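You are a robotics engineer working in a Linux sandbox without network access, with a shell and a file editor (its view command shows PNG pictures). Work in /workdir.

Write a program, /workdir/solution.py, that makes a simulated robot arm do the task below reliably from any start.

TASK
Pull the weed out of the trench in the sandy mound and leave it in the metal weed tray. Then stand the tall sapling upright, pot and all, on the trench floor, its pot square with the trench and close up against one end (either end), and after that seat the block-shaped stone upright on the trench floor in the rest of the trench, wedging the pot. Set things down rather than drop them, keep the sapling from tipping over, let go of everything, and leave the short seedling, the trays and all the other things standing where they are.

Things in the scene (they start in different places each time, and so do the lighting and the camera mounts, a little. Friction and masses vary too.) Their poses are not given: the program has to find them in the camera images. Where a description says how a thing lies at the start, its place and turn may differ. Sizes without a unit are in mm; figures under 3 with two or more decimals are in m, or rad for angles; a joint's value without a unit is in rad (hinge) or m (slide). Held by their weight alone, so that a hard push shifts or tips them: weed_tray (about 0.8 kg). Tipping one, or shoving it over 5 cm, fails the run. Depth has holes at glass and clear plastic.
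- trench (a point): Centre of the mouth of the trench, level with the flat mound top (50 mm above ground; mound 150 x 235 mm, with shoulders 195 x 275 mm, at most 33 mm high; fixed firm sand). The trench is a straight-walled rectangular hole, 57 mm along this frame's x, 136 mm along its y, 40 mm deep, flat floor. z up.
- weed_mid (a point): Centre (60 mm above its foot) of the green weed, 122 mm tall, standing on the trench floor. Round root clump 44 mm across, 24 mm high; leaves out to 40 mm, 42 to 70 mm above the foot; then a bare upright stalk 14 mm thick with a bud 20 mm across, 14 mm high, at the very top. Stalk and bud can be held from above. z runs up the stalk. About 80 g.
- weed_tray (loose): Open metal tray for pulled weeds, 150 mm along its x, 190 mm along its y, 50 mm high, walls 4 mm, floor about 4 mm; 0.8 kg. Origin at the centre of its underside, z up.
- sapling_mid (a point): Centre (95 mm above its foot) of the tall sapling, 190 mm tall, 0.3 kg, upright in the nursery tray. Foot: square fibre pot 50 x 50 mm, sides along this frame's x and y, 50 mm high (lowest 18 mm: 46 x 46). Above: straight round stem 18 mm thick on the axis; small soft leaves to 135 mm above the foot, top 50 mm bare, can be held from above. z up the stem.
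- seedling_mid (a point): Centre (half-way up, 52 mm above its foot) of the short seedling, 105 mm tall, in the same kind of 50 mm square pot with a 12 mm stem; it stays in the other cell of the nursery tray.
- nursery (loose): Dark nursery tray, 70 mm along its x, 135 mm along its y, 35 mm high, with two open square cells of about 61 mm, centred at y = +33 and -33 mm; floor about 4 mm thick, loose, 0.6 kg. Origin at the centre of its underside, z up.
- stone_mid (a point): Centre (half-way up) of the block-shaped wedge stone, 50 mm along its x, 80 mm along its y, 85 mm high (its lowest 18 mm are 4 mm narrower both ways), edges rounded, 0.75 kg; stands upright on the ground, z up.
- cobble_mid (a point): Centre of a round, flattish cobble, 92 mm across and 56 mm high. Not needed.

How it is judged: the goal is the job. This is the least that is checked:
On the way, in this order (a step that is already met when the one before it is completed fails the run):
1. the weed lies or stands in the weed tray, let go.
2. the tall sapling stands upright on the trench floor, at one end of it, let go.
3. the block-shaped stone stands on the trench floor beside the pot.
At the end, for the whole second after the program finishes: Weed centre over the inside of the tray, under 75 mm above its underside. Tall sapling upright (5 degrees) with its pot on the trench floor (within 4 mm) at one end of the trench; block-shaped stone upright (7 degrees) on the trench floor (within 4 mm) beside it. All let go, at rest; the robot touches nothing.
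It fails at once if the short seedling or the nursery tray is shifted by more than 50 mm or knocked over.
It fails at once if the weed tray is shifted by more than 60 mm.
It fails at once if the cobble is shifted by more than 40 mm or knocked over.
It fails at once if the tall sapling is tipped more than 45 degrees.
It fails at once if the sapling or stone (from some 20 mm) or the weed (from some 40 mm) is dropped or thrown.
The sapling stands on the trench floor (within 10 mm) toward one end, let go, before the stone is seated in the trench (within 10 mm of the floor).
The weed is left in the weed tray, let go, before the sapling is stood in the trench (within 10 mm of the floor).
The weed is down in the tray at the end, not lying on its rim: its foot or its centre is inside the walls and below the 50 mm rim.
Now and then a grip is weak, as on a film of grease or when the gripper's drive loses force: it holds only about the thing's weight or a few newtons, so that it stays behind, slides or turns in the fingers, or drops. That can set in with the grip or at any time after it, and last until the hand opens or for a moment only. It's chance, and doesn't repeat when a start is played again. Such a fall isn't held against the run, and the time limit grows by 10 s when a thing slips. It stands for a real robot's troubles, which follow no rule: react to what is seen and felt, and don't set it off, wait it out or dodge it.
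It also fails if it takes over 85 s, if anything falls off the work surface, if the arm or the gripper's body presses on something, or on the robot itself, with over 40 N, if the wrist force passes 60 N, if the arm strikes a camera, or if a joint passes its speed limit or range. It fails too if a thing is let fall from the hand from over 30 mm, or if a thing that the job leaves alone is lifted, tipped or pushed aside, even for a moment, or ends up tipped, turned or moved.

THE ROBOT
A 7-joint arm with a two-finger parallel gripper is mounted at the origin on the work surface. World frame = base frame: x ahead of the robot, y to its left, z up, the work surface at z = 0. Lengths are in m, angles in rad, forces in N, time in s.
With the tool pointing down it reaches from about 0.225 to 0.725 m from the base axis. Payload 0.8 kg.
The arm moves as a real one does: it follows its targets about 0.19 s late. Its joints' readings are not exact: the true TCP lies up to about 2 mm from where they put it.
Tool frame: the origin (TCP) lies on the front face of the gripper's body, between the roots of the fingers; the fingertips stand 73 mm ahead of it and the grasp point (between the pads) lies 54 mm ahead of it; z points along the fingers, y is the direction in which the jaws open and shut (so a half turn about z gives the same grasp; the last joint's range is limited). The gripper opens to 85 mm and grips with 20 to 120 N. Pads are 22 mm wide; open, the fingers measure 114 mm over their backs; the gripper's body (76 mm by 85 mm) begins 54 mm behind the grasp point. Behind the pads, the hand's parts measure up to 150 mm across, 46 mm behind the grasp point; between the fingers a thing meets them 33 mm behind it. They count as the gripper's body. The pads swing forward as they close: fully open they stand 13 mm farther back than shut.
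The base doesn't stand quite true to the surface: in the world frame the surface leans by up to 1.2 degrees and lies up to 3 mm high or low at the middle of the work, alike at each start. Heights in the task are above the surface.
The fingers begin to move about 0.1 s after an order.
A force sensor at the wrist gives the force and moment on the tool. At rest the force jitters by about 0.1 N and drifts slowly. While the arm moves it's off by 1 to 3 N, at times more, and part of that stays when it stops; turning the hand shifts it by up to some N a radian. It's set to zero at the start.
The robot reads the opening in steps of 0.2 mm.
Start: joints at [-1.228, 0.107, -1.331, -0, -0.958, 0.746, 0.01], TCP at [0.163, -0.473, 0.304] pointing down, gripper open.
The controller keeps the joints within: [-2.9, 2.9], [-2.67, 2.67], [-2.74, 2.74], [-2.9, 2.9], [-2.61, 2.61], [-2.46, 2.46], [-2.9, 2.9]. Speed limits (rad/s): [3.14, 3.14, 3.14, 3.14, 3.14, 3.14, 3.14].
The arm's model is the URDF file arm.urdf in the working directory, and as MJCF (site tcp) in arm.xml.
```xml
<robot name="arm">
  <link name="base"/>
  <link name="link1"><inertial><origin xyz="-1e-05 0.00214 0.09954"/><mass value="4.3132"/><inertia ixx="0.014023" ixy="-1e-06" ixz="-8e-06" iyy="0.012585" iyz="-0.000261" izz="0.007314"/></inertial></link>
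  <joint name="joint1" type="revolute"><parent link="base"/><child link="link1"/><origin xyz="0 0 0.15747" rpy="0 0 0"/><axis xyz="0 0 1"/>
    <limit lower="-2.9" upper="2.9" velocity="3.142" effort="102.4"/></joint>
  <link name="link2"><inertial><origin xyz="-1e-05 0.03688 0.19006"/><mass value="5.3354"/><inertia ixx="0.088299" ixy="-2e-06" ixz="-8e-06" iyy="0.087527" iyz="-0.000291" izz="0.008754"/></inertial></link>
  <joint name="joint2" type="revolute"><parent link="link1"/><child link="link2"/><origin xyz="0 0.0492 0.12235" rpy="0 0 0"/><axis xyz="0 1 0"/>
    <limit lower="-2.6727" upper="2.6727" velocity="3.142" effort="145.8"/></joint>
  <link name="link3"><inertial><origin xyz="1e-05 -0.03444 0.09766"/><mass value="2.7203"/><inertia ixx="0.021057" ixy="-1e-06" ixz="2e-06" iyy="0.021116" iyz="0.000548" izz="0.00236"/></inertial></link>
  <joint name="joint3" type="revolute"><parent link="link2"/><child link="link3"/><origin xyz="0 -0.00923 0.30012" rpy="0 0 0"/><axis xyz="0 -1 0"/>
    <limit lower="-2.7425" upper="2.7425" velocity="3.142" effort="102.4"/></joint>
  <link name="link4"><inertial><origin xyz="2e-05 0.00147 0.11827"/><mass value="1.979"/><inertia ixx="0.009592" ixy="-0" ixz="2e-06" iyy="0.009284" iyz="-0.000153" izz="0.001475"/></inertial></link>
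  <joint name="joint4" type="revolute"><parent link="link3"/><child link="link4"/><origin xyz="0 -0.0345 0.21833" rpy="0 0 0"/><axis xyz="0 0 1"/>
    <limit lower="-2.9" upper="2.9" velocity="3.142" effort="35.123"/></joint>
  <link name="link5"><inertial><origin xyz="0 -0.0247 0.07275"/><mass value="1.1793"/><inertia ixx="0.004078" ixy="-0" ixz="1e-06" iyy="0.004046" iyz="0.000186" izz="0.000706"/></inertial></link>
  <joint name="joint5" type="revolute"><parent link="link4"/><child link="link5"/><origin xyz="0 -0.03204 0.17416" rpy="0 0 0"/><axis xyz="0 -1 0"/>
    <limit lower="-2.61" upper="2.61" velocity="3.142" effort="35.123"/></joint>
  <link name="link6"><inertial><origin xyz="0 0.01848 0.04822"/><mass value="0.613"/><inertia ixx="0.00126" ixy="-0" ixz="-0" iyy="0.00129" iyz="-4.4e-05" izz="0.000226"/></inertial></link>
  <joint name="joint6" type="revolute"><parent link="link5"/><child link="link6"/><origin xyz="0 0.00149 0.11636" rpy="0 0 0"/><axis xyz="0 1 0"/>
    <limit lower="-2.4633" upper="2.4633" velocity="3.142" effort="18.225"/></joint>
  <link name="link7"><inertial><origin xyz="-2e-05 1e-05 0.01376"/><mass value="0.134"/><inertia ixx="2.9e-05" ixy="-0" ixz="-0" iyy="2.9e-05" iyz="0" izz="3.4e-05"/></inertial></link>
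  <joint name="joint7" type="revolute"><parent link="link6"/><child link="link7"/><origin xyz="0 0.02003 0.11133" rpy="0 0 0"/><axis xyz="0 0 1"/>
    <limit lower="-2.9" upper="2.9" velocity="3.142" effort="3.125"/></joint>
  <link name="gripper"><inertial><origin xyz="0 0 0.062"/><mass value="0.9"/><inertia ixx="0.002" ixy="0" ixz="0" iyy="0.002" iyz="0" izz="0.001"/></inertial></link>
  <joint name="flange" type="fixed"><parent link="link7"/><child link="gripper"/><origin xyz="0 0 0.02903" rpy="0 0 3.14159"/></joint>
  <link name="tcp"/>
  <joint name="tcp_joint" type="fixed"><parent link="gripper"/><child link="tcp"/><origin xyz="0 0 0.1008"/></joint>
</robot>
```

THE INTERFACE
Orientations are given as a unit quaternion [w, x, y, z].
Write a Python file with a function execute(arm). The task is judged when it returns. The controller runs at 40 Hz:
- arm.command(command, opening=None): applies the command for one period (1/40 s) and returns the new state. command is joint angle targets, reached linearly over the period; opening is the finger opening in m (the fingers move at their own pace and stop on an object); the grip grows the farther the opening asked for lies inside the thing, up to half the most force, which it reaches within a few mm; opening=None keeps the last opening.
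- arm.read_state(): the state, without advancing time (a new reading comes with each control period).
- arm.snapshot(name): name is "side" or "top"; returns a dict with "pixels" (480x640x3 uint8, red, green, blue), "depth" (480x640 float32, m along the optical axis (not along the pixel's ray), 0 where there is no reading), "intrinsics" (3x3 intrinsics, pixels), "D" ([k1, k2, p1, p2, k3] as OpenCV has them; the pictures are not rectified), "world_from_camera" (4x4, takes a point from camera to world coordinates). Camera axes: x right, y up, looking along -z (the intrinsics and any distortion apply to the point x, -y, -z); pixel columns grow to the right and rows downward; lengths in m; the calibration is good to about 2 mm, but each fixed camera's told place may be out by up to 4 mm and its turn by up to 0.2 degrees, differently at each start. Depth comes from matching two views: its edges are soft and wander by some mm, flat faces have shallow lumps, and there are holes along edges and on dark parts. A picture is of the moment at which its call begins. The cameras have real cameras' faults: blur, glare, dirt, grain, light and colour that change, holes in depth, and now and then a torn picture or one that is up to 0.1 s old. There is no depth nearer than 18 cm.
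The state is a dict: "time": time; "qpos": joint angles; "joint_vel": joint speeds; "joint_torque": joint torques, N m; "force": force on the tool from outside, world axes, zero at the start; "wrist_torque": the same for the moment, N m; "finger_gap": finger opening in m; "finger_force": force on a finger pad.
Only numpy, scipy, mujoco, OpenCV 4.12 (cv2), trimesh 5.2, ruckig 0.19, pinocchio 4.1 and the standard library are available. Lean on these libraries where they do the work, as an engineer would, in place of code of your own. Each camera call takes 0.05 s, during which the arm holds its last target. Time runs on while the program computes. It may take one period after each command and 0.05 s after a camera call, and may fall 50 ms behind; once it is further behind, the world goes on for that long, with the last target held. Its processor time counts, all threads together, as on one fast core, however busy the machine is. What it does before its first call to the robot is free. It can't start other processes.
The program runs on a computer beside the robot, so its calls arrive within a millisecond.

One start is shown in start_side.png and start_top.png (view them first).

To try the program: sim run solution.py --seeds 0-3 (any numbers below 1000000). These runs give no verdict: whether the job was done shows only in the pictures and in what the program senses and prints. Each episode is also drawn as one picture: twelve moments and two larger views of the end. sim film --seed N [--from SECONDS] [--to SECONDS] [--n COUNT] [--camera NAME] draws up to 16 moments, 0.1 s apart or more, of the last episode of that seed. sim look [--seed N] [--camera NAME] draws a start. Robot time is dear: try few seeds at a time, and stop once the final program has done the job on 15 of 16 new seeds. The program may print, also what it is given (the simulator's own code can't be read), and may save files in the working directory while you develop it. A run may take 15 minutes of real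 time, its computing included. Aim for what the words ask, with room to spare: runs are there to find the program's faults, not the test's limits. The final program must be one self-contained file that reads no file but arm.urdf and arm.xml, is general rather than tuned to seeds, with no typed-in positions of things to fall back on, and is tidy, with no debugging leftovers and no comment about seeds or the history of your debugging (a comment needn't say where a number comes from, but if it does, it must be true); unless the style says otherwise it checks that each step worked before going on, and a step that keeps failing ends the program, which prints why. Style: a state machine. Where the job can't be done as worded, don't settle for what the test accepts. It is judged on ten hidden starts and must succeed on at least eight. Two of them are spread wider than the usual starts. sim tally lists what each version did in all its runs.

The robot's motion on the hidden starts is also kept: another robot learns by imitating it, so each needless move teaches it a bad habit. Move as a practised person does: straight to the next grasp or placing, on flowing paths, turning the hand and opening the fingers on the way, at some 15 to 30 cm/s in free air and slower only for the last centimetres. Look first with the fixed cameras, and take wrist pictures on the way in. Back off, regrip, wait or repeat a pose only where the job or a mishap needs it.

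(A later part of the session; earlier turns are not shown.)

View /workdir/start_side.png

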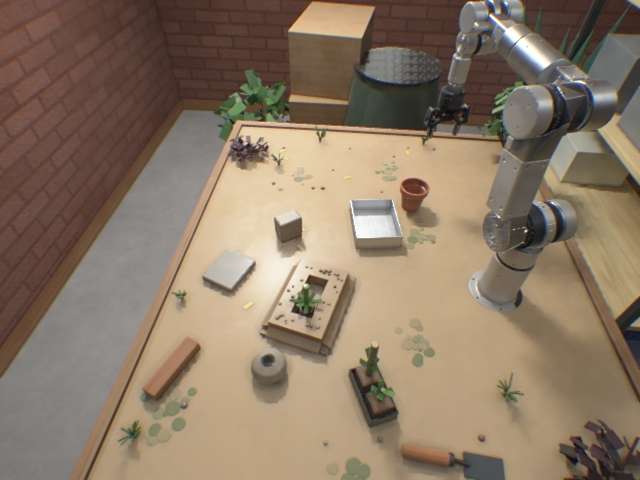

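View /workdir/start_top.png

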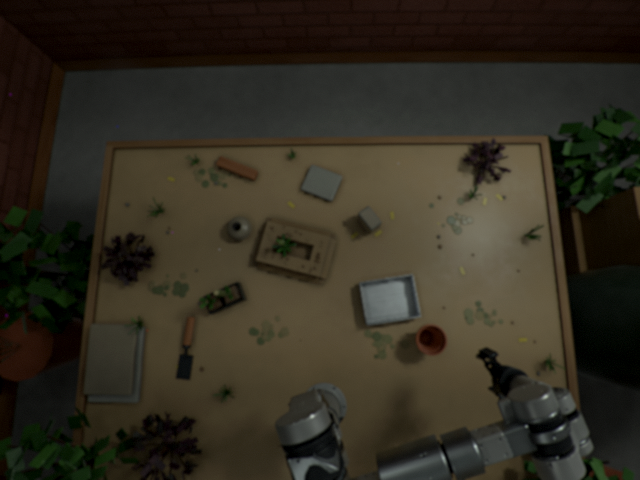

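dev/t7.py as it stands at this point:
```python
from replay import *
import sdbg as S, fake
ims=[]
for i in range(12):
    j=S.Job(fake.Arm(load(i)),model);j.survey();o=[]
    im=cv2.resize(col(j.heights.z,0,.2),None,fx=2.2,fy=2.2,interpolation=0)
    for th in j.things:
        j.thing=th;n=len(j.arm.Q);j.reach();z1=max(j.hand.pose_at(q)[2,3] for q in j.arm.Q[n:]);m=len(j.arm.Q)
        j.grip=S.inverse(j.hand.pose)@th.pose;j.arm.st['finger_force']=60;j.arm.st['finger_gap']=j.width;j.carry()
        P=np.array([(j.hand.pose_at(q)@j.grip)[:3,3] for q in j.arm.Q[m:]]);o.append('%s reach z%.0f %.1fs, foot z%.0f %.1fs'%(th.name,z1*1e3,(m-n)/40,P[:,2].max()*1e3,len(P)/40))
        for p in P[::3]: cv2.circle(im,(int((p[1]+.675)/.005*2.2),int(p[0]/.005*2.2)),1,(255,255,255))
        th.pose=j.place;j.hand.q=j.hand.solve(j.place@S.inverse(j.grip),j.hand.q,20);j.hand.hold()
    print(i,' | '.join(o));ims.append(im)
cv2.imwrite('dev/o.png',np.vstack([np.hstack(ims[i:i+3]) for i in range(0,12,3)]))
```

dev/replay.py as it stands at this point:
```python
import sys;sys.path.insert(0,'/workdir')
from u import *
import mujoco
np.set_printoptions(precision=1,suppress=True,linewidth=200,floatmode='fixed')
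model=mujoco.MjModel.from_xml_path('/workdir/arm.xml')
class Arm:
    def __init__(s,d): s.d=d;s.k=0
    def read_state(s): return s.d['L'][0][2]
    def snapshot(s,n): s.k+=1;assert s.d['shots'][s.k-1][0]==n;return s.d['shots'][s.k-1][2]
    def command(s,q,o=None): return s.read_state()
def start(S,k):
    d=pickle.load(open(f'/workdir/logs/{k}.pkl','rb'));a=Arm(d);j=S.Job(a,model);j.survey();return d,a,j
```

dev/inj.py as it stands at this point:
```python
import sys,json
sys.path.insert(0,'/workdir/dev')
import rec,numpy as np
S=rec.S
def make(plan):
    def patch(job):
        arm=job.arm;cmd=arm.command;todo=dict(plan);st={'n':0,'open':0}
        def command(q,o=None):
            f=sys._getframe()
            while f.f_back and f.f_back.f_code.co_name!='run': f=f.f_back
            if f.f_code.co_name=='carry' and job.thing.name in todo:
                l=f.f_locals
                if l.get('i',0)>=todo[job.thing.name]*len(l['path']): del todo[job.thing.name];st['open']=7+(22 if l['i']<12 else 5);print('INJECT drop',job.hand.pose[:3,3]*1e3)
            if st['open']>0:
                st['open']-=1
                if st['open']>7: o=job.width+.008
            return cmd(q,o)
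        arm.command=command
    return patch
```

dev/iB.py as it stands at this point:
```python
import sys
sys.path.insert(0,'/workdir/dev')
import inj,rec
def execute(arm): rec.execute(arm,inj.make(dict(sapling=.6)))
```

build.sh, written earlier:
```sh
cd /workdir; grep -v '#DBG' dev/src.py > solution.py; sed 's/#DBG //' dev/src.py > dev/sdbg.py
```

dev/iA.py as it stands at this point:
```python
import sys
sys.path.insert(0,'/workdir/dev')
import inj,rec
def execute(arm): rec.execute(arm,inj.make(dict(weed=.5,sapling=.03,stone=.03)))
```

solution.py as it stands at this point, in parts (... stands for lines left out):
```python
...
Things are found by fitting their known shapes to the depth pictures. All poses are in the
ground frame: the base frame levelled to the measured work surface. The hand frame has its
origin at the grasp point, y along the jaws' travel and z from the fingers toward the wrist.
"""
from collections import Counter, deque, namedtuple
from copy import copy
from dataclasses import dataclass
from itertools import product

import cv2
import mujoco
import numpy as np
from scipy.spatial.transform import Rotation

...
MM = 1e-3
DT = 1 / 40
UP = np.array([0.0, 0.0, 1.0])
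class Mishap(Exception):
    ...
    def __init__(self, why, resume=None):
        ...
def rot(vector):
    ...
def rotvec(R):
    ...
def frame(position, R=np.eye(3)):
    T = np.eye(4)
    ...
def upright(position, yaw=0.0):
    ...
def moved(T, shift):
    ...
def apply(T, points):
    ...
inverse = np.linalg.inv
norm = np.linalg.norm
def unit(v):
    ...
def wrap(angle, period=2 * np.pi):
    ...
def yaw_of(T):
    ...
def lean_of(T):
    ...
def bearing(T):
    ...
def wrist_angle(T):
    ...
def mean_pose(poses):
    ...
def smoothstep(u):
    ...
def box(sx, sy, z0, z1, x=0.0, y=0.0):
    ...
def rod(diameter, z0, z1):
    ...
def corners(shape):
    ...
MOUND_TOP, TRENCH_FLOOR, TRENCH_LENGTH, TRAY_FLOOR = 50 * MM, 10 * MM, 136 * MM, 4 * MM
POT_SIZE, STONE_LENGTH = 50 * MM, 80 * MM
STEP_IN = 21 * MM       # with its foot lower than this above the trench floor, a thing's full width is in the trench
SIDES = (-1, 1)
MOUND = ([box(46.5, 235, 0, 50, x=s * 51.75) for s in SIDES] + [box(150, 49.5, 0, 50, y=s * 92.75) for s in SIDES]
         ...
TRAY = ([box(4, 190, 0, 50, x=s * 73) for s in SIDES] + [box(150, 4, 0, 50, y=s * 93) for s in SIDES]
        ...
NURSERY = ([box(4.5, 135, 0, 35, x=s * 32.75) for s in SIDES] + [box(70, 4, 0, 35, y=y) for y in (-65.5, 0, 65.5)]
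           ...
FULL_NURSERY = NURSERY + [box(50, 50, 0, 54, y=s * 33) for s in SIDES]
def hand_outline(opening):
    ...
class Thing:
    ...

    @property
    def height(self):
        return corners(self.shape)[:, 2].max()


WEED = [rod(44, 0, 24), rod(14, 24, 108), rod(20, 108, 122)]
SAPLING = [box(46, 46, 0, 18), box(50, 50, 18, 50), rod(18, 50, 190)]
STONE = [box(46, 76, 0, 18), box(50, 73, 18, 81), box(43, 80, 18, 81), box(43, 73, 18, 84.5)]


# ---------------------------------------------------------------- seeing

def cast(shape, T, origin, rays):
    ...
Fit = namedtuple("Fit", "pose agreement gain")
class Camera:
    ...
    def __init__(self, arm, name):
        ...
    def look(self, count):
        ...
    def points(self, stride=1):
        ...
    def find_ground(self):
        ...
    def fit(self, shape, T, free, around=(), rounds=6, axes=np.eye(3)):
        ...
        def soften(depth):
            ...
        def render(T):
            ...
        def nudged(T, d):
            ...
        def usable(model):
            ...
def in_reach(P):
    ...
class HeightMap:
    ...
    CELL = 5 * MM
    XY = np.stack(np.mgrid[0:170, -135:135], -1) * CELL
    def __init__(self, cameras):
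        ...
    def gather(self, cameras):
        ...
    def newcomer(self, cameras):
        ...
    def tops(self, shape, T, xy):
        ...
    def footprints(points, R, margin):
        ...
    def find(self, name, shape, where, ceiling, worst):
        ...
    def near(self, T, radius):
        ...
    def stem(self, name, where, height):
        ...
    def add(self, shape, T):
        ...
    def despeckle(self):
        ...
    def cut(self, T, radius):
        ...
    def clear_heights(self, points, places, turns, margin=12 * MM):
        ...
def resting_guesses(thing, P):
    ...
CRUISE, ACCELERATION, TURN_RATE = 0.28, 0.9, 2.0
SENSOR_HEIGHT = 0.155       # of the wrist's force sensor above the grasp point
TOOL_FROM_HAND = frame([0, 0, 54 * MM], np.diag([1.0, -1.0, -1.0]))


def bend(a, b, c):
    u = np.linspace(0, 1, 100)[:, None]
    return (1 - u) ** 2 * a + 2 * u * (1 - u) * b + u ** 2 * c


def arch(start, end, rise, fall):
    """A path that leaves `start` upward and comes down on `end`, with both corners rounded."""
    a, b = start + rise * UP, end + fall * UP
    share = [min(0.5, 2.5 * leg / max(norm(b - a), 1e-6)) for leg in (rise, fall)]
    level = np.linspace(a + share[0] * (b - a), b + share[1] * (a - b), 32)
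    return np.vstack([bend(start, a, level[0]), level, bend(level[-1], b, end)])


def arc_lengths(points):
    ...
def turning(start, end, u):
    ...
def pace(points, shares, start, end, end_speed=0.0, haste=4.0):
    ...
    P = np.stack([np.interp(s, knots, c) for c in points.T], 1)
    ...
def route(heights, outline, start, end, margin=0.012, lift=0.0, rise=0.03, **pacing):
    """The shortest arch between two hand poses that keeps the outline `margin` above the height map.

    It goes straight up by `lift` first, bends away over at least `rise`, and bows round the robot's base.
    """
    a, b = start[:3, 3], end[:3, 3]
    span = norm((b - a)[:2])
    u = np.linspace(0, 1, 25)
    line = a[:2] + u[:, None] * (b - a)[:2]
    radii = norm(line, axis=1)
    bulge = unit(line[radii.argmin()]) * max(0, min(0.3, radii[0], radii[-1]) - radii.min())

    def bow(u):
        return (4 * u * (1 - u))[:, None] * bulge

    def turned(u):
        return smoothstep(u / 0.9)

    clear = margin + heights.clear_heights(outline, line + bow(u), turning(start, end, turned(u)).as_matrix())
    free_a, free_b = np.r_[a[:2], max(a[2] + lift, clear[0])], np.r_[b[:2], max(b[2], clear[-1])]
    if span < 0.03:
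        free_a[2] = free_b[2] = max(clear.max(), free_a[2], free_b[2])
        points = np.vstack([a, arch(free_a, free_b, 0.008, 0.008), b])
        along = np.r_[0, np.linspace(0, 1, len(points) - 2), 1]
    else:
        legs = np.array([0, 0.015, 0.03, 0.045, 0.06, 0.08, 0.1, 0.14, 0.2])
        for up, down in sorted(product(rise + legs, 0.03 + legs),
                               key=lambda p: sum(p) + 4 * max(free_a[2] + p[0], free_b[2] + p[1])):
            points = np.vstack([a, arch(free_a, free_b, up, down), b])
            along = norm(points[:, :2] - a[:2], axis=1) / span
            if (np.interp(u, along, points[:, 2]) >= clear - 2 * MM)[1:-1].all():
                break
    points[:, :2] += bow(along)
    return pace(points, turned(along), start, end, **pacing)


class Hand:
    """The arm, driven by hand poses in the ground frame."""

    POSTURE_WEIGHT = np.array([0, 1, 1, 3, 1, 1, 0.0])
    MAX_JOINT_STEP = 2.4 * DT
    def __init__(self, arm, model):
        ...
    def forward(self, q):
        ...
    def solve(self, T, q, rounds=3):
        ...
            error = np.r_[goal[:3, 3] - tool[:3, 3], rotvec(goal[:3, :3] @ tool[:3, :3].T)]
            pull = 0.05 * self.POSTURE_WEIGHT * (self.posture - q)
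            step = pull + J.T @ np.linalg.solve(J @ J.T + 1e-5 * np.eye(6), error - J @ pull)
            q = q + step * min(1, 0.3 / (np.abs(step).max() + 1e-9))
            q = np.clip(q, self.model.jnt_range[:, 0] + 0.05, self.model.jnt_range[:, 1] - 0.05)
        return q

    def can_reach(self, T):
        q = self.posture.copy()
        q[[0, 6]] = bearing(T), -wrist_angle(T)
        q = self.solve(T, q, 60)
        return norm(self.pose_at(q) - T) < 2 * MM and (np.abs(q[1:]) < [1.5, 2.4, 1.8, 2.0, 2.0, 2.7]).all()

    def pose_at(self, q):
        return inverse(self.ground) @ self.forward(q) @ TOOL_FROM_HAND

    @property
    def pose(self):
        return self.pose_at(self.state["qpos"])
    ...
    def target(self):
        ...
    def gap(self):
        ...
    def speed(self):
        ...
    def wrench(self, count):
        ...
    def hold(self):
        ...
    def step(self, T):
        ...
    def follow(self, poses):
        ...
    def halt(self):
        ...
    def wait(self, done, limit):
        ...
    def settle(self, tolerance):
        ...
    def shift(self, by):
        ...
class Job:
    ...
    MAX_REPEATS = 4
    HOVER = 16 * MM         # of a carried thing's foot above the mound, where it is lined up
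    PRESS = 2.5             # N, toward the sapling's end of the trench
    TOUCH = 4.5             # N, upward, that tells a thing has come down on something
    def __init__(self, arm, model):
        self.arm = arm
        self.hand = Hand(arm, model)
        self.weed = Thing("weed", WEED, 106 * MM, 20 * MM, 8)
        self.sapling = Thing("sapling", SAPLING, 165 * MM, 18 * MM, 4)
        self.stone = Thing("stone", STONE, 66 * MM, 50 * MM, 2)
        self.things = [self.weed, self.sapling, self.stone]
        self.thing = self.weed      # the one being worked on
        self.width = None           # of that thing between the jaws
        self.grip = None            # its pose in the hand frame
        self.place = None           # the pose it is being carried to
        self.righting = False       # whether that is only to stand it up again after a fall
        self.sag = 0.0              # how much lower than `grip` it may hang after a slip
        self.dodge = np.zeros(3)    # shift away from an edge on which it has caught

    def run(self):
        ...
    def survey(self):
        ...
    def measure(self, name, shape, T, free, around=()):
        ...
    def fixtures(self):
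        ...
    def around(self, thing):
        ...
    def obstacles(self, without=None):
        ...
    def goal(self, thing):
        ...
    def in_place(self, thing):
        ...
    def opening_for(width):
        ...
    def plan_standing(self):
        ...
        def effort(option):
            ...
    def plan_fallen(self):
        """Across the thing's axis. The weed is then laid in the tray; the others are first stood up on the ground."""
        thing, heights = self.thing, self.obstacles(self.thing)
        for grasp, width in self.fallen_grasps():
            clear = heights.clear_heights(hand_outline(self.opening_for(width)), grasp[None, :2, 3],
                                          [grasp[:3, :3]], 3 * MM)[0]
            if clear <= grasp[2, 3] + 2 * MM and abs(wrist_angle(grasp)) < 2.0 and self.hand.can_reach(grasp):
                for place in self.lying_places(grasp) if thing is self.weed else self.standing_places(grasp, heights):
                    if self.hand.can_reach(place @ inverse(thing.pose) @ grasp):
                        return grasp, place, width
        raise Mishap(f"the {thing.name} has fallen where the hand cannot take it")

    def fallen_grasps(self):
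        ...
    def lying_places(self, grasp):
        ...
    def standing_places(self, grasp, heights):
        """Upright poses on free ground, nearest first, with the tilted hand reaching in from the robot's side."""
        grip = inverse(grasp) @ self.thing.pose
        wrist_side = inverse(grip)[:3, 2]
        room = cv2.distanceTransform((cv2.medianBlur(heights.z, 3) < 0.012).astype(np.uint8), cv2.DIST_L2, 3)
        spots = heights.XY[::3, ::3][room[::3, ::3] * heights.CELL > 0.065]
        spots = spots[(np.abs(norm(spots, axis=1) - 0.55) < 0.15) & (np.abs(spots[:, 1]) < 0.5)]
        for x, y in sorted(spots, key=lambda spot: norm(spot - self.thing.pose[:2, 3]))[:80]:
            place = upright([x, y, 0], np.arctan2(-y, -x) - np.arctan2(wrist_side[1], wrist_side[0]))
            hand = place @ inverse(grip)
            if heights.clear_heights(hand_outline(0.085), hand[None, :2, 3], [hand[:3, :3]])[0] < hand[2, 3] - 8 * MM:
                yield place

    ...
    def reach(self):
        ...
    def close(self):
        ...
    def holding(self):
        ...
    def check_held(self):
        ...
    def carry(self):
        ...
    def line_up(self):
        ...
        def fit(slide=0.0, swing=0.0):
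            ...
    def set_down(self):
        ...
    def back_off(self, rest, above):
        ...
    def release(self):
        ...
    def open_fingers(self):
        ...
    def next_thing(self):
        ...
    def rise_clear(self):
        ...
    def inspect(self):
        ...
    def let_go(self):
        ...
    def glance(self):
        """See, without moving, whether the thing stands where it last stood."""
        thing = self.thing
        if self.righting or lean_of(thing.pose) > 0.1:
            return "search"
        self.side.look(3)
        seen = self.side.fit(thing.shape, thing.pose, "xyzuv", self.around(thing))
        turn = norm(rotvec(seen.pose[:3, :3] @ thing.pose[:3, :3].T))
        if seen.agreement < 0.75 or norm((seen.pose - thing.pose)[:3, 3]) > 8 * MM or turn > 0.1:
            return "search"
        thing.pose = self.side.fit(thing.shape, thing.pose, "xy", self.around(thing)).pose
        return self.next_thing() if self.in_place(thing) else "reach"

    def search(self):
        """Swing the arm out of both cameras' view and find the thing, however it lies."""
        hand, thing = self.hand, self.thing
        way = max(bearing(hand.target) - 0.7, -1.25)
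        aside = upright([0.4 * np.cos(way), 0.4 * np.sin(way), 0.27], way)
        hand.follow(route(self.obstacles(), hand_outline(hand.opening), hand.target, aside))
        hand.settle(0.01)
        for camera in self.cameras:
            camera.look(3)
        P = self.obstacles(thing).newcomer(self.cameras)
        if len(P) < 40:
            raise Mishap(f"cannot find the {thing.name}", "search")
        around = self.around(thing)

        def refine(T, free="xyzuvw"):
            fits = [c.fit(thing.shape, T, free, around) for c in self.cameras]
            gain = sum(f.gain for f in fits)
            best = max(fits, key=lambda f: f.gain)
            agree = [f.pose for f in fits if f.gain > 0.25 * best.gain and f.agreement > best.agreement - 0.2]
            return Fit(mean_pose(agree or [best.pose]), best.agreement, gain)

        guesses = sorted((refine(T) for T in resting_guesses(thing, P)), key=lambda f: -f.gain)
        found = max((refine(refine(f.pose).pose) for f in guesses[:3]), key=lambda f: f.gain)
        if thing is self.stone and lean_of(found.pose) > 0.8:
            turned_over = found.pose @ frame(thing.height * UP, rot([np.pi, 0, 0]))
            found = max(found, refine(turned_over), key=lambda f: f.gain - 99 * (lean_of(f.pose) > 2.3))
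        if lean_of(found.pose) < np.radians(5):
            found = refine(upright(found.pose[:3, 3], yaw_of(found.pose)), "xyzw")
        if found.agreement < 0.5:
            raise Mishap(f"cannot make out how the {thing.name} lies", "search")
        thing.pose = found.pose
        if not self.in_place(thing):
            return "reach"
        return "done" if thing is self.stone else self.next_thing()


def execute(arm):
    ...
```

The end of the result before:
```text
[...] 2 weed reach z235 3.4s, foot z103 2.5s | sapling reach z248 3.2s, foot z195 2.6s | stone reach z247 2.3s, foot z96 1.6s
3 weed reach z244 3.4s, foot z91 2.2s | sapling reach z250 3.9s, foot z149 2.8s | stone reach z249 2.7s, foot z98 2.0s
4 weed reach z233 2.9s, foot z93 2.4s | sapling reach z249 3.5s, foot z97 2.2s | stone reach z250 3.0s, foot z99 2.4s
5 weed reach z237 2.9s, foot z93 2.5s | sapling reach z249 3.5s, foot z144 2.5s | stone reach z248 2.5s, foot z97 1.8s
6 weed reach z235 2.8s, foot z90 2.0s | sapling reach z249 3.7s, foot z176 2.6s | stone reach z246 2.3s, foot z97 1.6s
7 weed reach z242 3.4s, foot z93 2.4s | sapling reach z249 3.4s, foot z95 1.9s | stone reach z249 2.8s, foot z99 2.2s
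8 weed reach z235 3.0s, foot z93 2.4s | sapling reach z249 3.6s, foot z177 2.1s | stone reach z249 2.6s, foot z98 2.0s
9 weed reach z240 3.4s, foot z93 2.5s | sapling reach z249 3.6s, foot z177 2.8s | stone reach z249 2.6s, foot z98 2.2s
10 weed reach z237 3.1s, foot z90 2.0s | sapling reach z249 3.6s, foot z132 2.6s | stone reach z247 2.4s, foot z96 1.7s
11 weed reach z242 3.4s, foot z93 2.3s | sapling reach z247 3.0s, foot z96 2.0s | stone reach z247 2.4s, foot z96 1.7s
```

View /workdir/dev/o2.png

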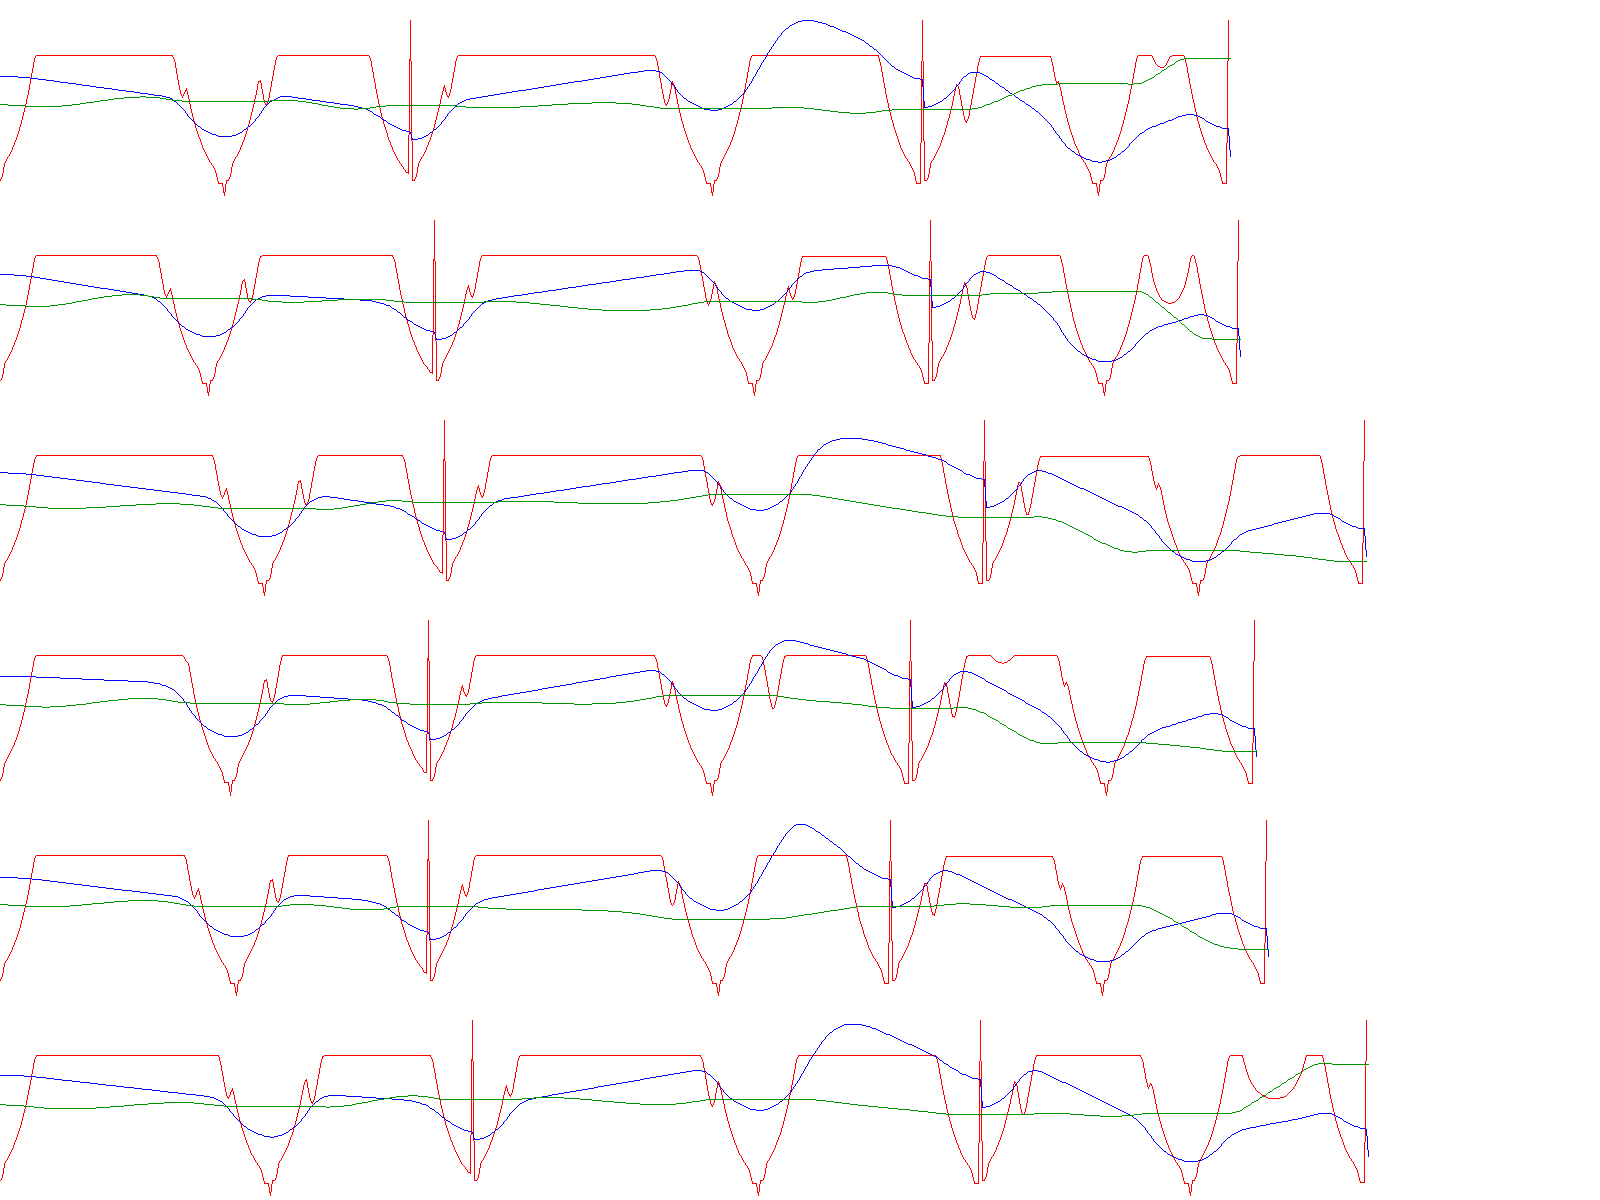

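```bash
cd /workdir; python - <<'E'
s=open('dev/src.py').read()
def rep(a,b):
    global s
    assert a in s,a
    s=s.replace(a,b)
rep("def arch(start, end, rise, fall):","def arch(start, end, rise, fall, sweep=2.5):")
rep('''with both corners rounded."""''','''with corners `sweep` times as wide as high."""''')
rep("min(0.5, 2.5 * leg","min(0.5, sweep * leg")
rep('''        for up, down in sorted(product(rise + legs, 0.03 + legs),
                               key=lambda p: sum(p) + 4 * max(free_a[2] + p[0], free_b[2] + p[1])):
            points = np.vstack([a, arch(free_a, free_b, up, down), b])''','''
        def cost(form):
            up, down, sweep = form
            return up + down + 4 * max(free_a[2] + up, free_b[2] + down) - 0.06 * sweep

        for form in sorted(product(rise + legs, 0.03 + legs, (2.5, 1.3)), key=cost):
            points = np.vstack([a, arch(free_a, free_b, *form), b])''')
open('dev/src.py','w').write(s)
E
sh dev/build.sh; python dev/t7.py | cut -d'|' -f2
cat > dev/t9.py <<'E'
from replay import *
import sdbg as S, fake
for i in range(12):
    j=S.Job(fake.Arm(load(i)),model);j.survey();T=j.stone.pose;F=T@S.frame(.0845*S.UP,S.rot([np.pi,0,0]))
    print(i,[round(c.fit(S.STONE,T,'xyzw').gain-c.fit(S.STONE,F,'xyzw').gain,1) for c in j.cameras])
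for k,p,yaw in(('6596',[.5817,-.1013,.0405],-64),('1277',[.5495,-.0542,.0391],-43)):
    d,a,j=start(S,k);a.k=11
    for c in j.cameras: c.look(3)
    j.thing=j.stone;j.sapling.pose=j.goal(j.sapling);j.weed.pose=j.goal(j.weed)
    P=j.obstacles(j.stone).newcomer(j.cameras)
    T=max((j.top.fit(S.STONE,g,'xyzuvw',j.around(j.stone),9) for g in S.resting_guesses(j.stone,P)),key=lambda f:f.gain).pose;F=T@S.frame(.0845*S.UP,S.rot([np.pi,0,0]))
    print(k,T[:3,3]*1e3,[[round(c.fit(S.STONE,X,'xyzuvw',j.around(j.stone)).gain,1) for X in(T,F)] for c in j.cameras])
E
python dev/t9.py | sed 's/np.float32//g'
mk(){ printf "import sys\nsys.path.insert(0,'/workdir/dev')\nimport inj,rec\ndef execute(arm): rec.execute(arm,inj.make($2))\n" > dev/$1.py; }
mk iA "dict(weed=.56,sapling=.03,stone=.03)"; mk iB "dict(sapling=.62,weed=.03)"
sim run dev/iA.py --seeds 0-0; sim run dev/iB.py --seeds 6-7
```

```text
 sapling reach z249 3.8s, foot z184 2.6s 
 sapling reach z250 4.0s, foot z95 2.2s 
 sapling reach z248 3.2s, foot z195 2.6s 
 sapling reach z250 3.9s, foot z135 2.8s 
 sapling reach z249 3.5s, foot z97 2.2s 
 sapling reach z249 3.5s, foot z144 2.5s 
 sapling reach z249 3.7s, foot z176 2.6s 
 sapling reach z249 3.4s, foot z95 1.9s 
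 sapling reach z249 3.6s, foot z177 2.1s 
 sapling reach z249 3.6s, foot z177 2.8s 
 sapling reach z249 3.6s, foot z132 2.6s 
 sapling reach z247 3.0s, foot z96 2.0s 
0 [(20.4), (8.8)]
1 [(33.2), (22.8)]
2 [(28.3), (1.0)]
3 [(7.4), (15.4)]
4 [(29.6), (17.2)]
5 [(13.8), (5.5)]
6 [(14.8), (10.2)]
7 [(21.5), (15.5)]
8 [(26.5), (1.6)]
9 [(3.5), (11.4)]
10 [(11.4), (27.9)]
11 [(25.5), (23.7)]
6596 [ 581.67 -101.51   39.95] [[(480.3), (460.2)], [(359.9), (341.3)]]
1277 [549.36 -53.63  39.51] [[(466.2), (460.3)], [(354.9), (337.2)]]
seed 0: ran (37.66 s, 1.18 s of it while the program computed)
  peaks (forces smoothed over 0.04 s; joint_speed as a share of its limit): {'wrist_N': 11.71, 'joint_speed': 0.53}
  printed:
    INJECT drop [ 468.6 -204.9  193.4]
    5.7 s, carry: the grip slackened; carrying the weed higher
    5.9 s, carry: the weed slipped out
    glance [  1.9 -35.9 -26.8] 0.11 -136 [-4.2  1.5 -0.1]
    found 431 [ 428.5 -254.9   25. ] lean 8 yaw -15 0.65 165 8.1
    weed down 22.8 slid 1.4 [0.1 2.6 9.3] 12.85
    INJECT drop [463.4 325.1 170. ]
    17.4 s, carry: the grip slackened; carrying the sapling higher
    18.1 s, carry: the sapling slipped out
    glance [ 0.3 -1.1  1.5] 0.95 527 [-0.3 -0.1 -0. ]
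    sapling [ 1.1 -0.1 -0.3] 0.98 [-0.5 -1.8 -0. ]
    sapling down -0.1 slid 4.3 [-1.3 -3.   5.4] 25.15
    INJECT drop [ 652.  -305.2   67.6]
    28.1 s, carry: the grip slackened; carrying the stone higher
    28.8 s, carry: the stone slipped out
    glance [ 1.4 -0.1  2.2] 0.96 479 [-1.6 -1.5  0. ]
    stone [-0.3  3.7  2.3] 0.94 [ 3.8 -1.   0. ]
    stone down 1.7 slid 5.3 [-1.1 -2.   6.8] 35.15
    weed [ 6.6  2.3 19.3] 0.61
    in tray 227
    sapling [-0.4  3.2 -1.2] 0.99
    stone [0.1 4.3 3.1] 0.96
    Job done in 36.2 s
    log 3632
seed 0 drawn, picture: /workdir/pics/film_32_0.png
1 run
seed 6: ran (53.25 s, 1.93 s of it while the program computed)
  peaks (forces smoothed over 0.04 s; joint_speed as a share of its limit): {'wrist_N': 9.67, 'joint_speed': 0.76}
  printed:
    INJECT drop [498.5 -48.7 116.8]
    4.2 s, carry: the grip slackened; carrying the weed higher
    4.9 s, carry: the weed slipped out
    glance [-1.4 -2.7  9.2] 0.74 128 [-7.4  0.6  0. ]
    found 487 [495.5 -51.8  32.2] lean 7 yaw 93 0.59 164 7.2333
    weed down 20.8 slid 1.0 [-1.4  1.2 12.5] 12.7833
    18.2 s, carry: the grip slackened; carrying the sapling higher
    INJECT drop [457.9 163.2 387.6]
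    19.2 s, carry: the sapling slipped out
    glance [ -4.9 -22.6 -35.4] 0.14 -263 [ 5.4 -2.4  0. ]
    found 1531 [528.2 290.6  25.1] lean 90 yaw 28 0.98 1333 21.5833
    sapling down -0.8 slid 0.6 [-0.6 -0.1  4.5] 30.6417
    found 858 [557.  301.8   1.2] lean 0 yaw -60 0.93 720 36.3417
    40.2 s, close: the fingers closed to 3 mm at the sapling
    glance [ 1.2  0.4 -0.7] 0.96 543 [-0.2 -0.2 -0. ]
    43.2 s, close: the fingers closed to 3 mm at the sapling
    glance [ 0.6 -0.1 -1.2] 0.95 544 [-0.4 -0.3 -0. ]
    46.1 s, close: the fingers closed to 3 mm at the sapling
    glance [ 0.9 -0.7 -0.9] 0.96 533 [-0.4 -0.3 -0. ]
    49.0 s, close: the fingers closed to 3 mm at the sapling
    glance [-0.3 -0.8 -0.5] 0.96 541 [-0.5 -0.   0. ]
    52.0 s, close: the fingers closed to 3 mm at the sapling
    Giving up: the fingers closed to 3 mm at the sapling
    log 5772
seed 7: ran (24.62 s, 2.7 s of it while the program computed)
  peaks (forces smoothed over 0.04 s; joint_speed as a share of its limit): {'wrist_N': 10.91, 'joint_speed': 0.24}
  printed:
    INJECT drop [541.3 -34.7 117. ]
    4.5 s, carry: the grip slackened; carrying the weed higher
    5.2 s, carry: the weed slipped out
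    glance [ 2.5 -5.1  9.3] 0.74 113 [-7.7 -0.8 -0. ]
    found 489 [541.5 -38.6  34.4] lean 5 yaw -30 0.65 156 7.5333
    weed down 24.1 slid -0.8 [ 0.  -0.7  6. ] 12.9917
    INJECT drop [ 432.9 -190.5  297. ]
    18.8 s, carry: the grip slackened; carrying the sapling higher
    19.0 s, carry: the sapling slipped out
    glance [ -4.1 -31.9 -35.8] 0.10 -270 [ 4.3 -2.2  0. ]
    found 1073 [375.4 -90.2  25.5] lean 90 yaw -164 0.96 913 21.3667
    21.4 s, reach: the sapling has fallen where the hand cannot take it
    Giving up: the sapling has fallen where the hand cannot take it
    log 6659
seed 6 drawn, picture: /workdir/pics/film_34_6.png
seed 7 drawn, picture: /workdir/pics/film_34_7.png
2 run
```

```bash
cd /workdir; python - <<'E'
import pickle,numpy as np
np.set_printoptions(precision=2,suppress=True,linewidth=200)
d=pickle.load(open('logs/5772.pkl','rb'))
for q,o,s,n in d['L'][::16]:
    if 21<s['time']<41: print('%.1f'%s['time'],n,q)
E
cat > dev/t10.py <<'E'
from replay import *
import sdbg as S, fake
from sdbg import rod
J=[]
for i in range(12):
    j=S.Job(fake.Arm(load(i)),model);j.survey();J.append(j)
for lv in(None,(44,44,60),(52,44,56),(52,44,62),(60,46,60),(60,50,64),(68,50,62)):
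    sh=S.WEED+([rod(*lv)] if lv else [])
    R=np.array([[np.r_[(f.pose-j.weed.pose)[:3,3]*1e3,np.degrees(S.lean_of(f.pose)),f.agreement*100,f.gain] for f in(c.fit(sh,j.weed.pose,'xyzuv',j.fixtures(),9) for c in j.cameras)] for j in J])
    print(lv,R.mean(0).ravel(),R.std(0)[:,:3].ravel())
E
python dev/t10.py
```

View /workdir/pics/film_34_7.png

```text
21.1 search [-0.56 -0.17 -1.46 -0.01 -1.11  0.76  0.09]
21.5 search [-0.63 -0.18 -1.53 -0.01 -1.09  0.71  0.03]
22.8 reach [-0.56 -0.19 -1.55 -0.01 -1.09  0.69  0.09]
23.2 reach [-0.32 -0.17 -1.6  -0.01 -1.07  0.65  0.22]
23.6 reach [-0.07 -0.06 -1.57 -0.   -1.01  0.64  0.22]
24.0 reach [ 0.12  0.11 -1.46 -0.   -0.93  0.65  0.12]
24.4 reach [ 0.28  0.34 -1.28  0.   -0.84  0.7   0.  ]
24.8 reach [ 0.39  0.6  -1.02  0.   -0.74  0.8  -0.06]
25.2 reach [ 0.46  0.82 -0.76  0.   -0.63  0.93 -0.04]
25.6 reach [ 0.5   1.   -0.57  0.   -0.53  1.06  0.  ]
26.0 reach [ 0.51  1.07 -0.53  0.   -0.48  1.07  0.01]
26.4 reach [ 0.51  1.09 -0.55  0.   -0.48  1.03  0.01]
26.8 close [ 0.51  1.1  -0.56  0.   -0.48  1.02  0.01]
27.2 carry [ 0.51  1.09 -0.55  0.   -0.48  1.03  0.01]
27.6 carry [ 0.51  0.89 -0.7   0.   -0.55  0.95  0.01]
28.0 carry [ 0.51  0.43 -1.31 -0.   -0.58  0.39  0.01]
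28.4 carry [ 0.52  0.06 -1.94 -0.08 -0.4  -0.2   0.1 ]
28.8 carry [ 0.48 -0.02 -2.13 -0.37  0.01 -0.02  0.36]
29.2 carry [ 0.51  0.02 -2.29  0.03  0.04 -0.47 -0.02]
29.6 carry [ 0.51  0.09 -2.41  0.02  0.06 -0.85 -0.01]
30.0 set_down [ 0.51  0.15 -2.39  0.02  0.07 -0.9  -0.01]
30.4 set_down [ 0.51  0.18 -2.39  0.02  0.07 -0.91 -0.01]
30.8 let_go [ 0.51  0.19 -2.38  0.02  0.08 -0.92 -0.01]
31.2 let_go [ 0.51  0.08 -2.4   0.02  0.04 -0.87 -0.01]
31.6 let_go [ 0.51 -0.11 -2.42  0.02 -0.04 -0.78 -0.01]
32.0 search [ 0.5  -0.18 -2.43  0.01 -0.06 -0.75 -0.  ]
32.4 search [ 0.42 -0.64 -2.52  0.02 -0.37 -0.49 -0.01]
32.8 search [ 0.2  -0.54 -2.26  0.56 -1.14 -0.89 -0.6 ]
33.2 search [ 0.09 -0.15 -2.02  0.9  -2.02 -1.78 -0.98]
33.6 search [ 0.2   0.1  -2.01  1.68 -2.56 -2.41 -1.71]
34.0 search [ 0.28  0.1  -2.08  2.57 -2.56 -2.41 -2.54]
34.4 search [ 0.22 -0.22 -2.31  2.85 -1.92 -2.19 -2.85]
34.8 search [ 0.2  -0.45 -2.28  2.85 -1.11 -1.87 -2.85]
35.2 search [ 0.14 -0.49 -2.09  2.85 -0.34 -1.54 -2.85]
35.6 search [ 0.02 -0.34 -1.76  2.85  0.38 -1.22 -2.85]
36.0 search [-0.2  -0.28 -1.61  2.85  0.81 -0.98 -2.85]
37.0 reach [-0.23 -0.29 -1.64  2.85  0.85 -0.91 -2.85]
37.5 reach [-0.13 -0.28 -1.66  2.85  0.78 -0.97 -2.77]
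37.9 reach [ 0.06 -0.22 -1.62  2.85  0.74 -0.98 -2.82]
38.2 reach [ 0.19 -0.11 -1.53  2.85  0.67 -0.99 -2.85]
38.6 reach [ 0.31  0.09 -1.37  2.85  0.56 -1.07 -2.85]
39.0 reach [ 0.44  0.34 -1.14  2.85  0.41 -1.21 -2.85]
39.5 reach [ 0.47  0.43 -1.19  2.85  0.29 -1.19 -2.85]
39.9 reach [ 0.47  0.44 -1.23  2.85  0.25 -1.19 -2.85]
40.2 close [ 0.47  0.44 -1.23  2.85  0.25 -1.19 -2.85]
40.6 let_go [ 0.47  0.44 -1.21  2.85  0.29 -1.16 -2.85]
None [  0.85  -3.02   9.11   6.14  73.03 127.98  -2.03  -0.22  24.51   1.62  76.21  73.63] [0.98 1.80 5.49 1.45 1.30 1.49]
(44, 44, 60) [  0.40  -0.59  -4.91   1.62  82.79 205.49  -3.59  -0.49  -7.79   3.68  91.71  97.76] [1.12 0.96 1.05 1.97 1.73 1.35]
(52, 44, 56) [  0.89  -1.91  -3.36   1.16  79.37 220.41  -0.90   0.13  -5.74   1.98  83.98 109.23] [1.21 1.51 0.81 1.91 1.83 1.45]
(52, 44, 62) [  1.00  -1.89  -7.76   2.21  71.76 196.64  -1.01   0.26 -11.21   2.44  80.79 102.25] [1.26 2.55 1.15 2.06 1.96 1.48]
(60, 46, 60) [  1.34  -2.52  -7.14   2.15  68.69 202.13   4.45   0.90  -9.50   1.94  71.56 109.23] [1.39 3.03 1.08 2.08 3.02 1.36]
(60, 50, 64) [  1.41  -2.33 -10.08   3.09  63.52 180.78   4.37   0.93 -13.26   1.90  69.86 104.23] [1.18 3.88 1.19 2.17 3.09 1.52]
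(68, 50, 62) [  1.41  -2.76  -9.49   2.61  61.77 187.78   7.91   0.26 -12.20   3.03  61.71  97.15] [1.25 3.36 1.02 2.73 2.98 1.52]
```

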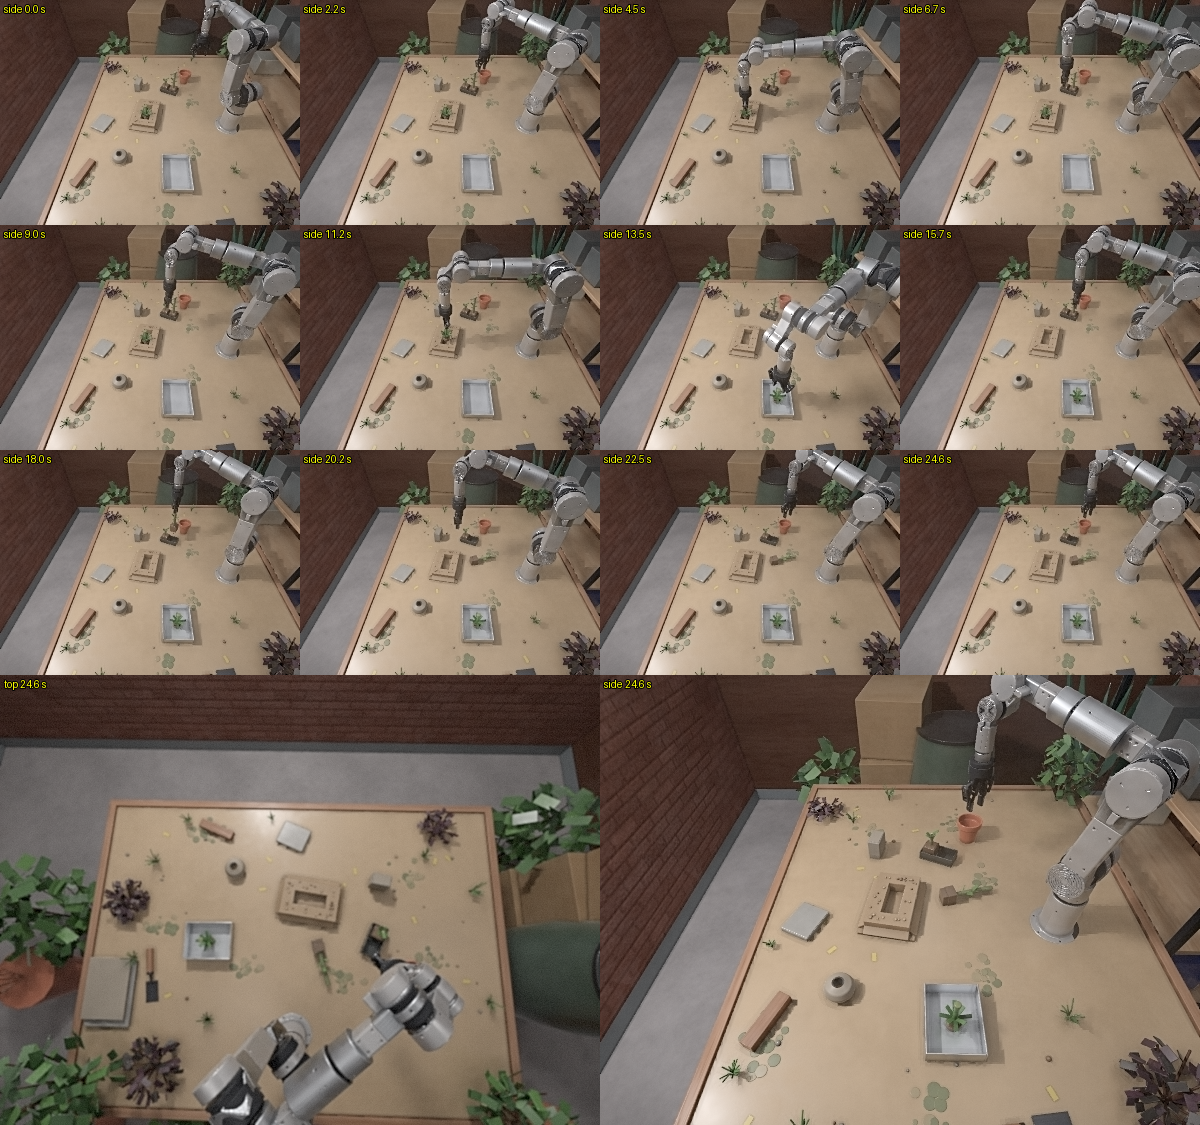

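```bash
cd /workdir; python - <<'E'
s=open('dev/src.py').read()
def rep(a,b):
    global s
    assert a in s,a
    s=s.replace(a,b)
a=s.index("    def can_reach(");b=s.index("    def pose_at(")
s=s[:a]+'''    def can_pass(self, *poses):
        """Whether the hand can go through these poses with the joints at ease and the wrist never straight."""
        q, u = self.q, np.linspace(0, 1, 16)[1:]
        for start, end in zip((self.target,) + poses, poses):
            for share, R in zip(u, turning(start, end, u).as_matrix()):
                T = frame(start[:3, 3] + share * (end - start)[:3, 3], R)
                q = self.solve(T, q, 6)
                if norm(self.pose_at(q) - T) > 3 * MM or (np.abs(q) > self.AT_EASE).any() or q[5] - q[4] < 0.4:
                    return False
        return True

'''+s[b:]
rep("    MAX_JOINT_STEP =","    AT_EASE = np.array([2.0, 1.6, 2.5, 2.1, 2.1, 2.1, 2.75])\n    MAX_JOINT_STEP =")
rep('''            if clear <= grasp[2, 3] + 2 * MM and abs(wrist_angle(grasp)) < 2.0 and self.hand.can_reach(grasp):
                for place in self.lying_places(grasp) if thing is self.weed else self.standing_places(grasp, heights):
                    if self.hand.can_reach(place @ inverse(thing.pose) @ grasp):
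                        return grasp, place, width
''','''            if clear > grasp[2, 3] + 2 * MM or not self.hand.can_pass(grasp):
                continue
            places = self.lying_places(grasp) if thing is self.weed else self.standing_places(grasp, heights)
            for place in islice(places, 6):
                there = place @ inverse(thing.pose) @ grasp
                if self.hand.can_pass(grasp, moved(grasp, 0.1 * UP), moved(there, 0.08 * UP), there):
                    return grasp, place, width
''')
rep("import product","import islice, product")
rep("with the tilted hand reaching in from the robot's side.","with the tilted hand coming in from left or right.")
rep('''        spots = heights.XY[::3, ::3][room[::3, ::3] * heights.CELL > 0.065]
        spots = spots[(np.abs(norm(spots, axis=1) - 0.55) < 0.15) & (np.abs(spots[:, 1]) < 0.5)]
        for x, y in sorted(spots, key=lambda spot: norm(spot - self.thing.pose[:2, 3]))[:80]:
            place = upright([x, y, 0], np.arctan2(-y, -x) - np.arctan2(wrist_side[1], wrist_side[0]))
''','''        spots = heights.XY[::6, ::6][room[::6, ::6] * heights.CELL > 0.065]
        spots = spots[(np.abs(norm(spots, axis=1) - 0.47) < 0.13) & (np.abs(spots[:, 1]) < 0.8 * spots[:, 0] + 0.1)]
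        for (x, y), side in product(sorted(spots, key=lambda spot: norm(spot - self.thing.pose[:2, 3])), SIDES):
            place = upright([x, y, 0], np.arctan2(y, x) + side * 1.8 - np.arctan2(wrist_side[1], wrist_side[0]))
''')
rep("SAPLING = [","LEAVES = [rod(48, 42, 54)]      # how the weed's leaves look to a camera\nSAPLING = [")
rep('Thing("weed", WEED,','Thing("weed", WEED + LEAVES,')
rep('''        if lean_of(found.pose) < np.radians(5):
            found = refine(upright(found.pose[:3, 3], yaw_of(found.pose)), "xyzw")
''','''        support = np.median(self.heights.z[self.heights.near(found.pose, 0.015)])
        if lean_of(found.pose) < np.radians(7) and abs(found.pose[2, 3] - support) < 0.012:
            found = refine(upright([*found.pose[:2, 3], support], yaw_of(found.pose)), "xyw")
''')
rep("if seen.agreement < 0.75 or norm((seen.pose - thing.pose)[:3, 3]) > 8 * MM","if seen.agreement < 0.7 or norm((seen.pose - thing.pose)[:3, 3]) > 10 * MM")
rep('''    free_a, free_b = np.r_[a[:2], max(a[2] + lift, clear[0])]''','''    free_a, free_b = np.r_[a[:2], max(a[2] + lift, clear[0] - margin)]''')
open('dev/src.py','w').write(s)
E
sh dev/build.sh; python dev/t7.py | cut -d'|' -f2
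cat > dev/t11.py <<'E'
# offline: random fallen poses -> plan -> run the IK through the whole righting
from replay import *
import sdbg as S, fake,time,collections
rng=np.random.default_rng(0);C=collections.Counter()
for i in range(12):
    j=S.Job(fake.Arm(load(i)),model);j.survey();q0=j.hand.q.copy();home=[t.pose for t in j.things]
    for n in range(9):
        for t,p in zip(j.things,home): t.pose=p
        th=j.thing=j.things[n%3];other=j.goal(th)
        while 1:
            xy=(th.pose[:2,3]+other[:2,3])/2+rng.normal(0,.1,2)
            flat=th is j.stone and n>5
            R=S.rot(rng.uniform(0,6.3)*S.UP)@S.rot([0,np.pi/2,0] if flat else [np.pi/2,0,0]);T=S.frame([*xy,0],R);T[2,3]=-(S.corners(th.shape)@R[2]).min()
            if np.hypot(*xy)<.68 and j.obstacles(th).clear_heights(S.corners(th.shape),xy[None],[R],.002)[0]<T[2,3]+.002: break
        th.pose=T;j.hand.q=q0.copy();j.hand.hold();n0=len(j.arm.Q);t0=time.process_time()
        try:
            j.plan_fallen();dt=time.process_time()-t0;j.reach()
            j.grip=S.inverse(j.hand.pose)@th.pose;j.arm.st['finger_force']=60;j.arm.st['finger_gap']=j.width;j.carry();th.pose=j.place
            e=np.linalg.norm((j.hand.pose@j.grip-S.moved(j.place,.015*S.UP))[:3])
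            aside=S.upright([.3,-.26,.27],-.7);j.hand.follow(S.route(j.obstacles(),S.hand_outline(.05),j.hand.target,aside))
            Q=np.array(j.arm.Q[n0:]);ok=e<.002 and abs(Q[-1][3])<.3
            C[th.name,ok]+=1
            if not ok or dt>1: print(i,th.name,ok,'%.1f'%dt,e,np.abs(Q).max(0),Q[-1],len(Q)/40)
        except S.Mishap as e: C[th.name,'no']+=1;print(i,e,S.apply(T,th.grip_height*S.UP)*1e3,'%.1fs'%(time.process_time()-t0))
print(C)
E
python dev/t11.py
```

```text
 sapling reach z249 3.7s, foot z203 2.7s 
 sapling reach z249 4.0s, foot z92 2.1s 
 sapling reach z247 3.2s, foot z204 2.6s 
 sapling reach z249 3.9s, foot z146 2.8s 
 sapling reach z248 3.5s, foot z94 2.1s 
 sapling reach z248 3.5s, foot z130 2.4s 
 sapling reach z248 3.6s, foot z204 2.7s 
 sapling reach z248 3.3s, foot z92 1.8s 
 sapling reach z248 3.6s, foot z204 2.3s 
 sapling reach z248 3.5s, foot z205 2.9s 
 sapling reach z248 3.5s, foot z118 2.6s 
 sapling reach z246 2.9s, foot z93 1.9s 
0 the stone has fallen where the hand cannot take it [ 708.02 -167.03   40.00] 0.1s
1 the sapling has fallen where the hand cannot take it [ 522.18 -393.03   25.00] 0.0s
1 the stone has fallen where the hand cannot take it [340.84 -14.61  25.00] 0.0s
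2 the weed has fallen where the hand cannot take it [ 508.04 -156.36   24.00] 0.0s
2 the stone has fallen where the hand cannot take it [ 549.85 -346.18   40.00] 0.0s
2 the stone has fallen where the hand cannot take it [ 551.55 -146.28   25.00] 0.0s
4 the sapling has fallen where the hand cannot take it [499.35  77.79  25.00] 0.0s
5 the sapling has fallen where the hand cannot take it [ 611.04 -235.58   25.00] 0.0s
5 the stone has fallen where the hand cannot take it [ 454.52 -255.64   25.00] 0.0s
6 the weed has fallen where the hand cannot take it [617.57 -60.12  24.00] 0.0s
6 the stone has fallen where the hand cannot take it [ 600.00 -380.69   40.00] 0.2s
6 the stone has fallen where the hand cannot take it [ 512.36 -273.45   25.00] 0.0s
7 the weed has fallen where the hand cannot take it [ 509.25 -131.28   24.00] 0.0s
8 the sapling has fallen where the hand cannot take it [430.40 419.99  25.00] 0.0s
9 the weed has fallen where the hand cannot take it [589.23 218.00  24.00] 0.0s
9 the sapling has fallen where the hand cannot take it [ 640.22 -231.05   25.00] 0.0s
10 the weed has fallen where the hand cannot take it [648.14 115.04  24.00] 0.0s
10 the stone has fallen where the hand cannot take it [ 434.80 -305.73   40.00] 0.0s
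11 the weed has fallen where the hand cannot take it [ 423.32 -196.36   24.00] 0.0s
11 the weed has fallen where the hand cannot take it [ 647.00 -180.99   24.00] 0.0s
11 the stone has fallen where the hand cannot take it [476.96 212.60  25.00] 0.0s
Counter({('sapling', np.True_): 31, ('weed', np.True_): 29, ('stone', np.True_): 27, ('stone', 'no'): 9, ('weed', 'no'): 7, ('sapling', 'no'): 5})
```

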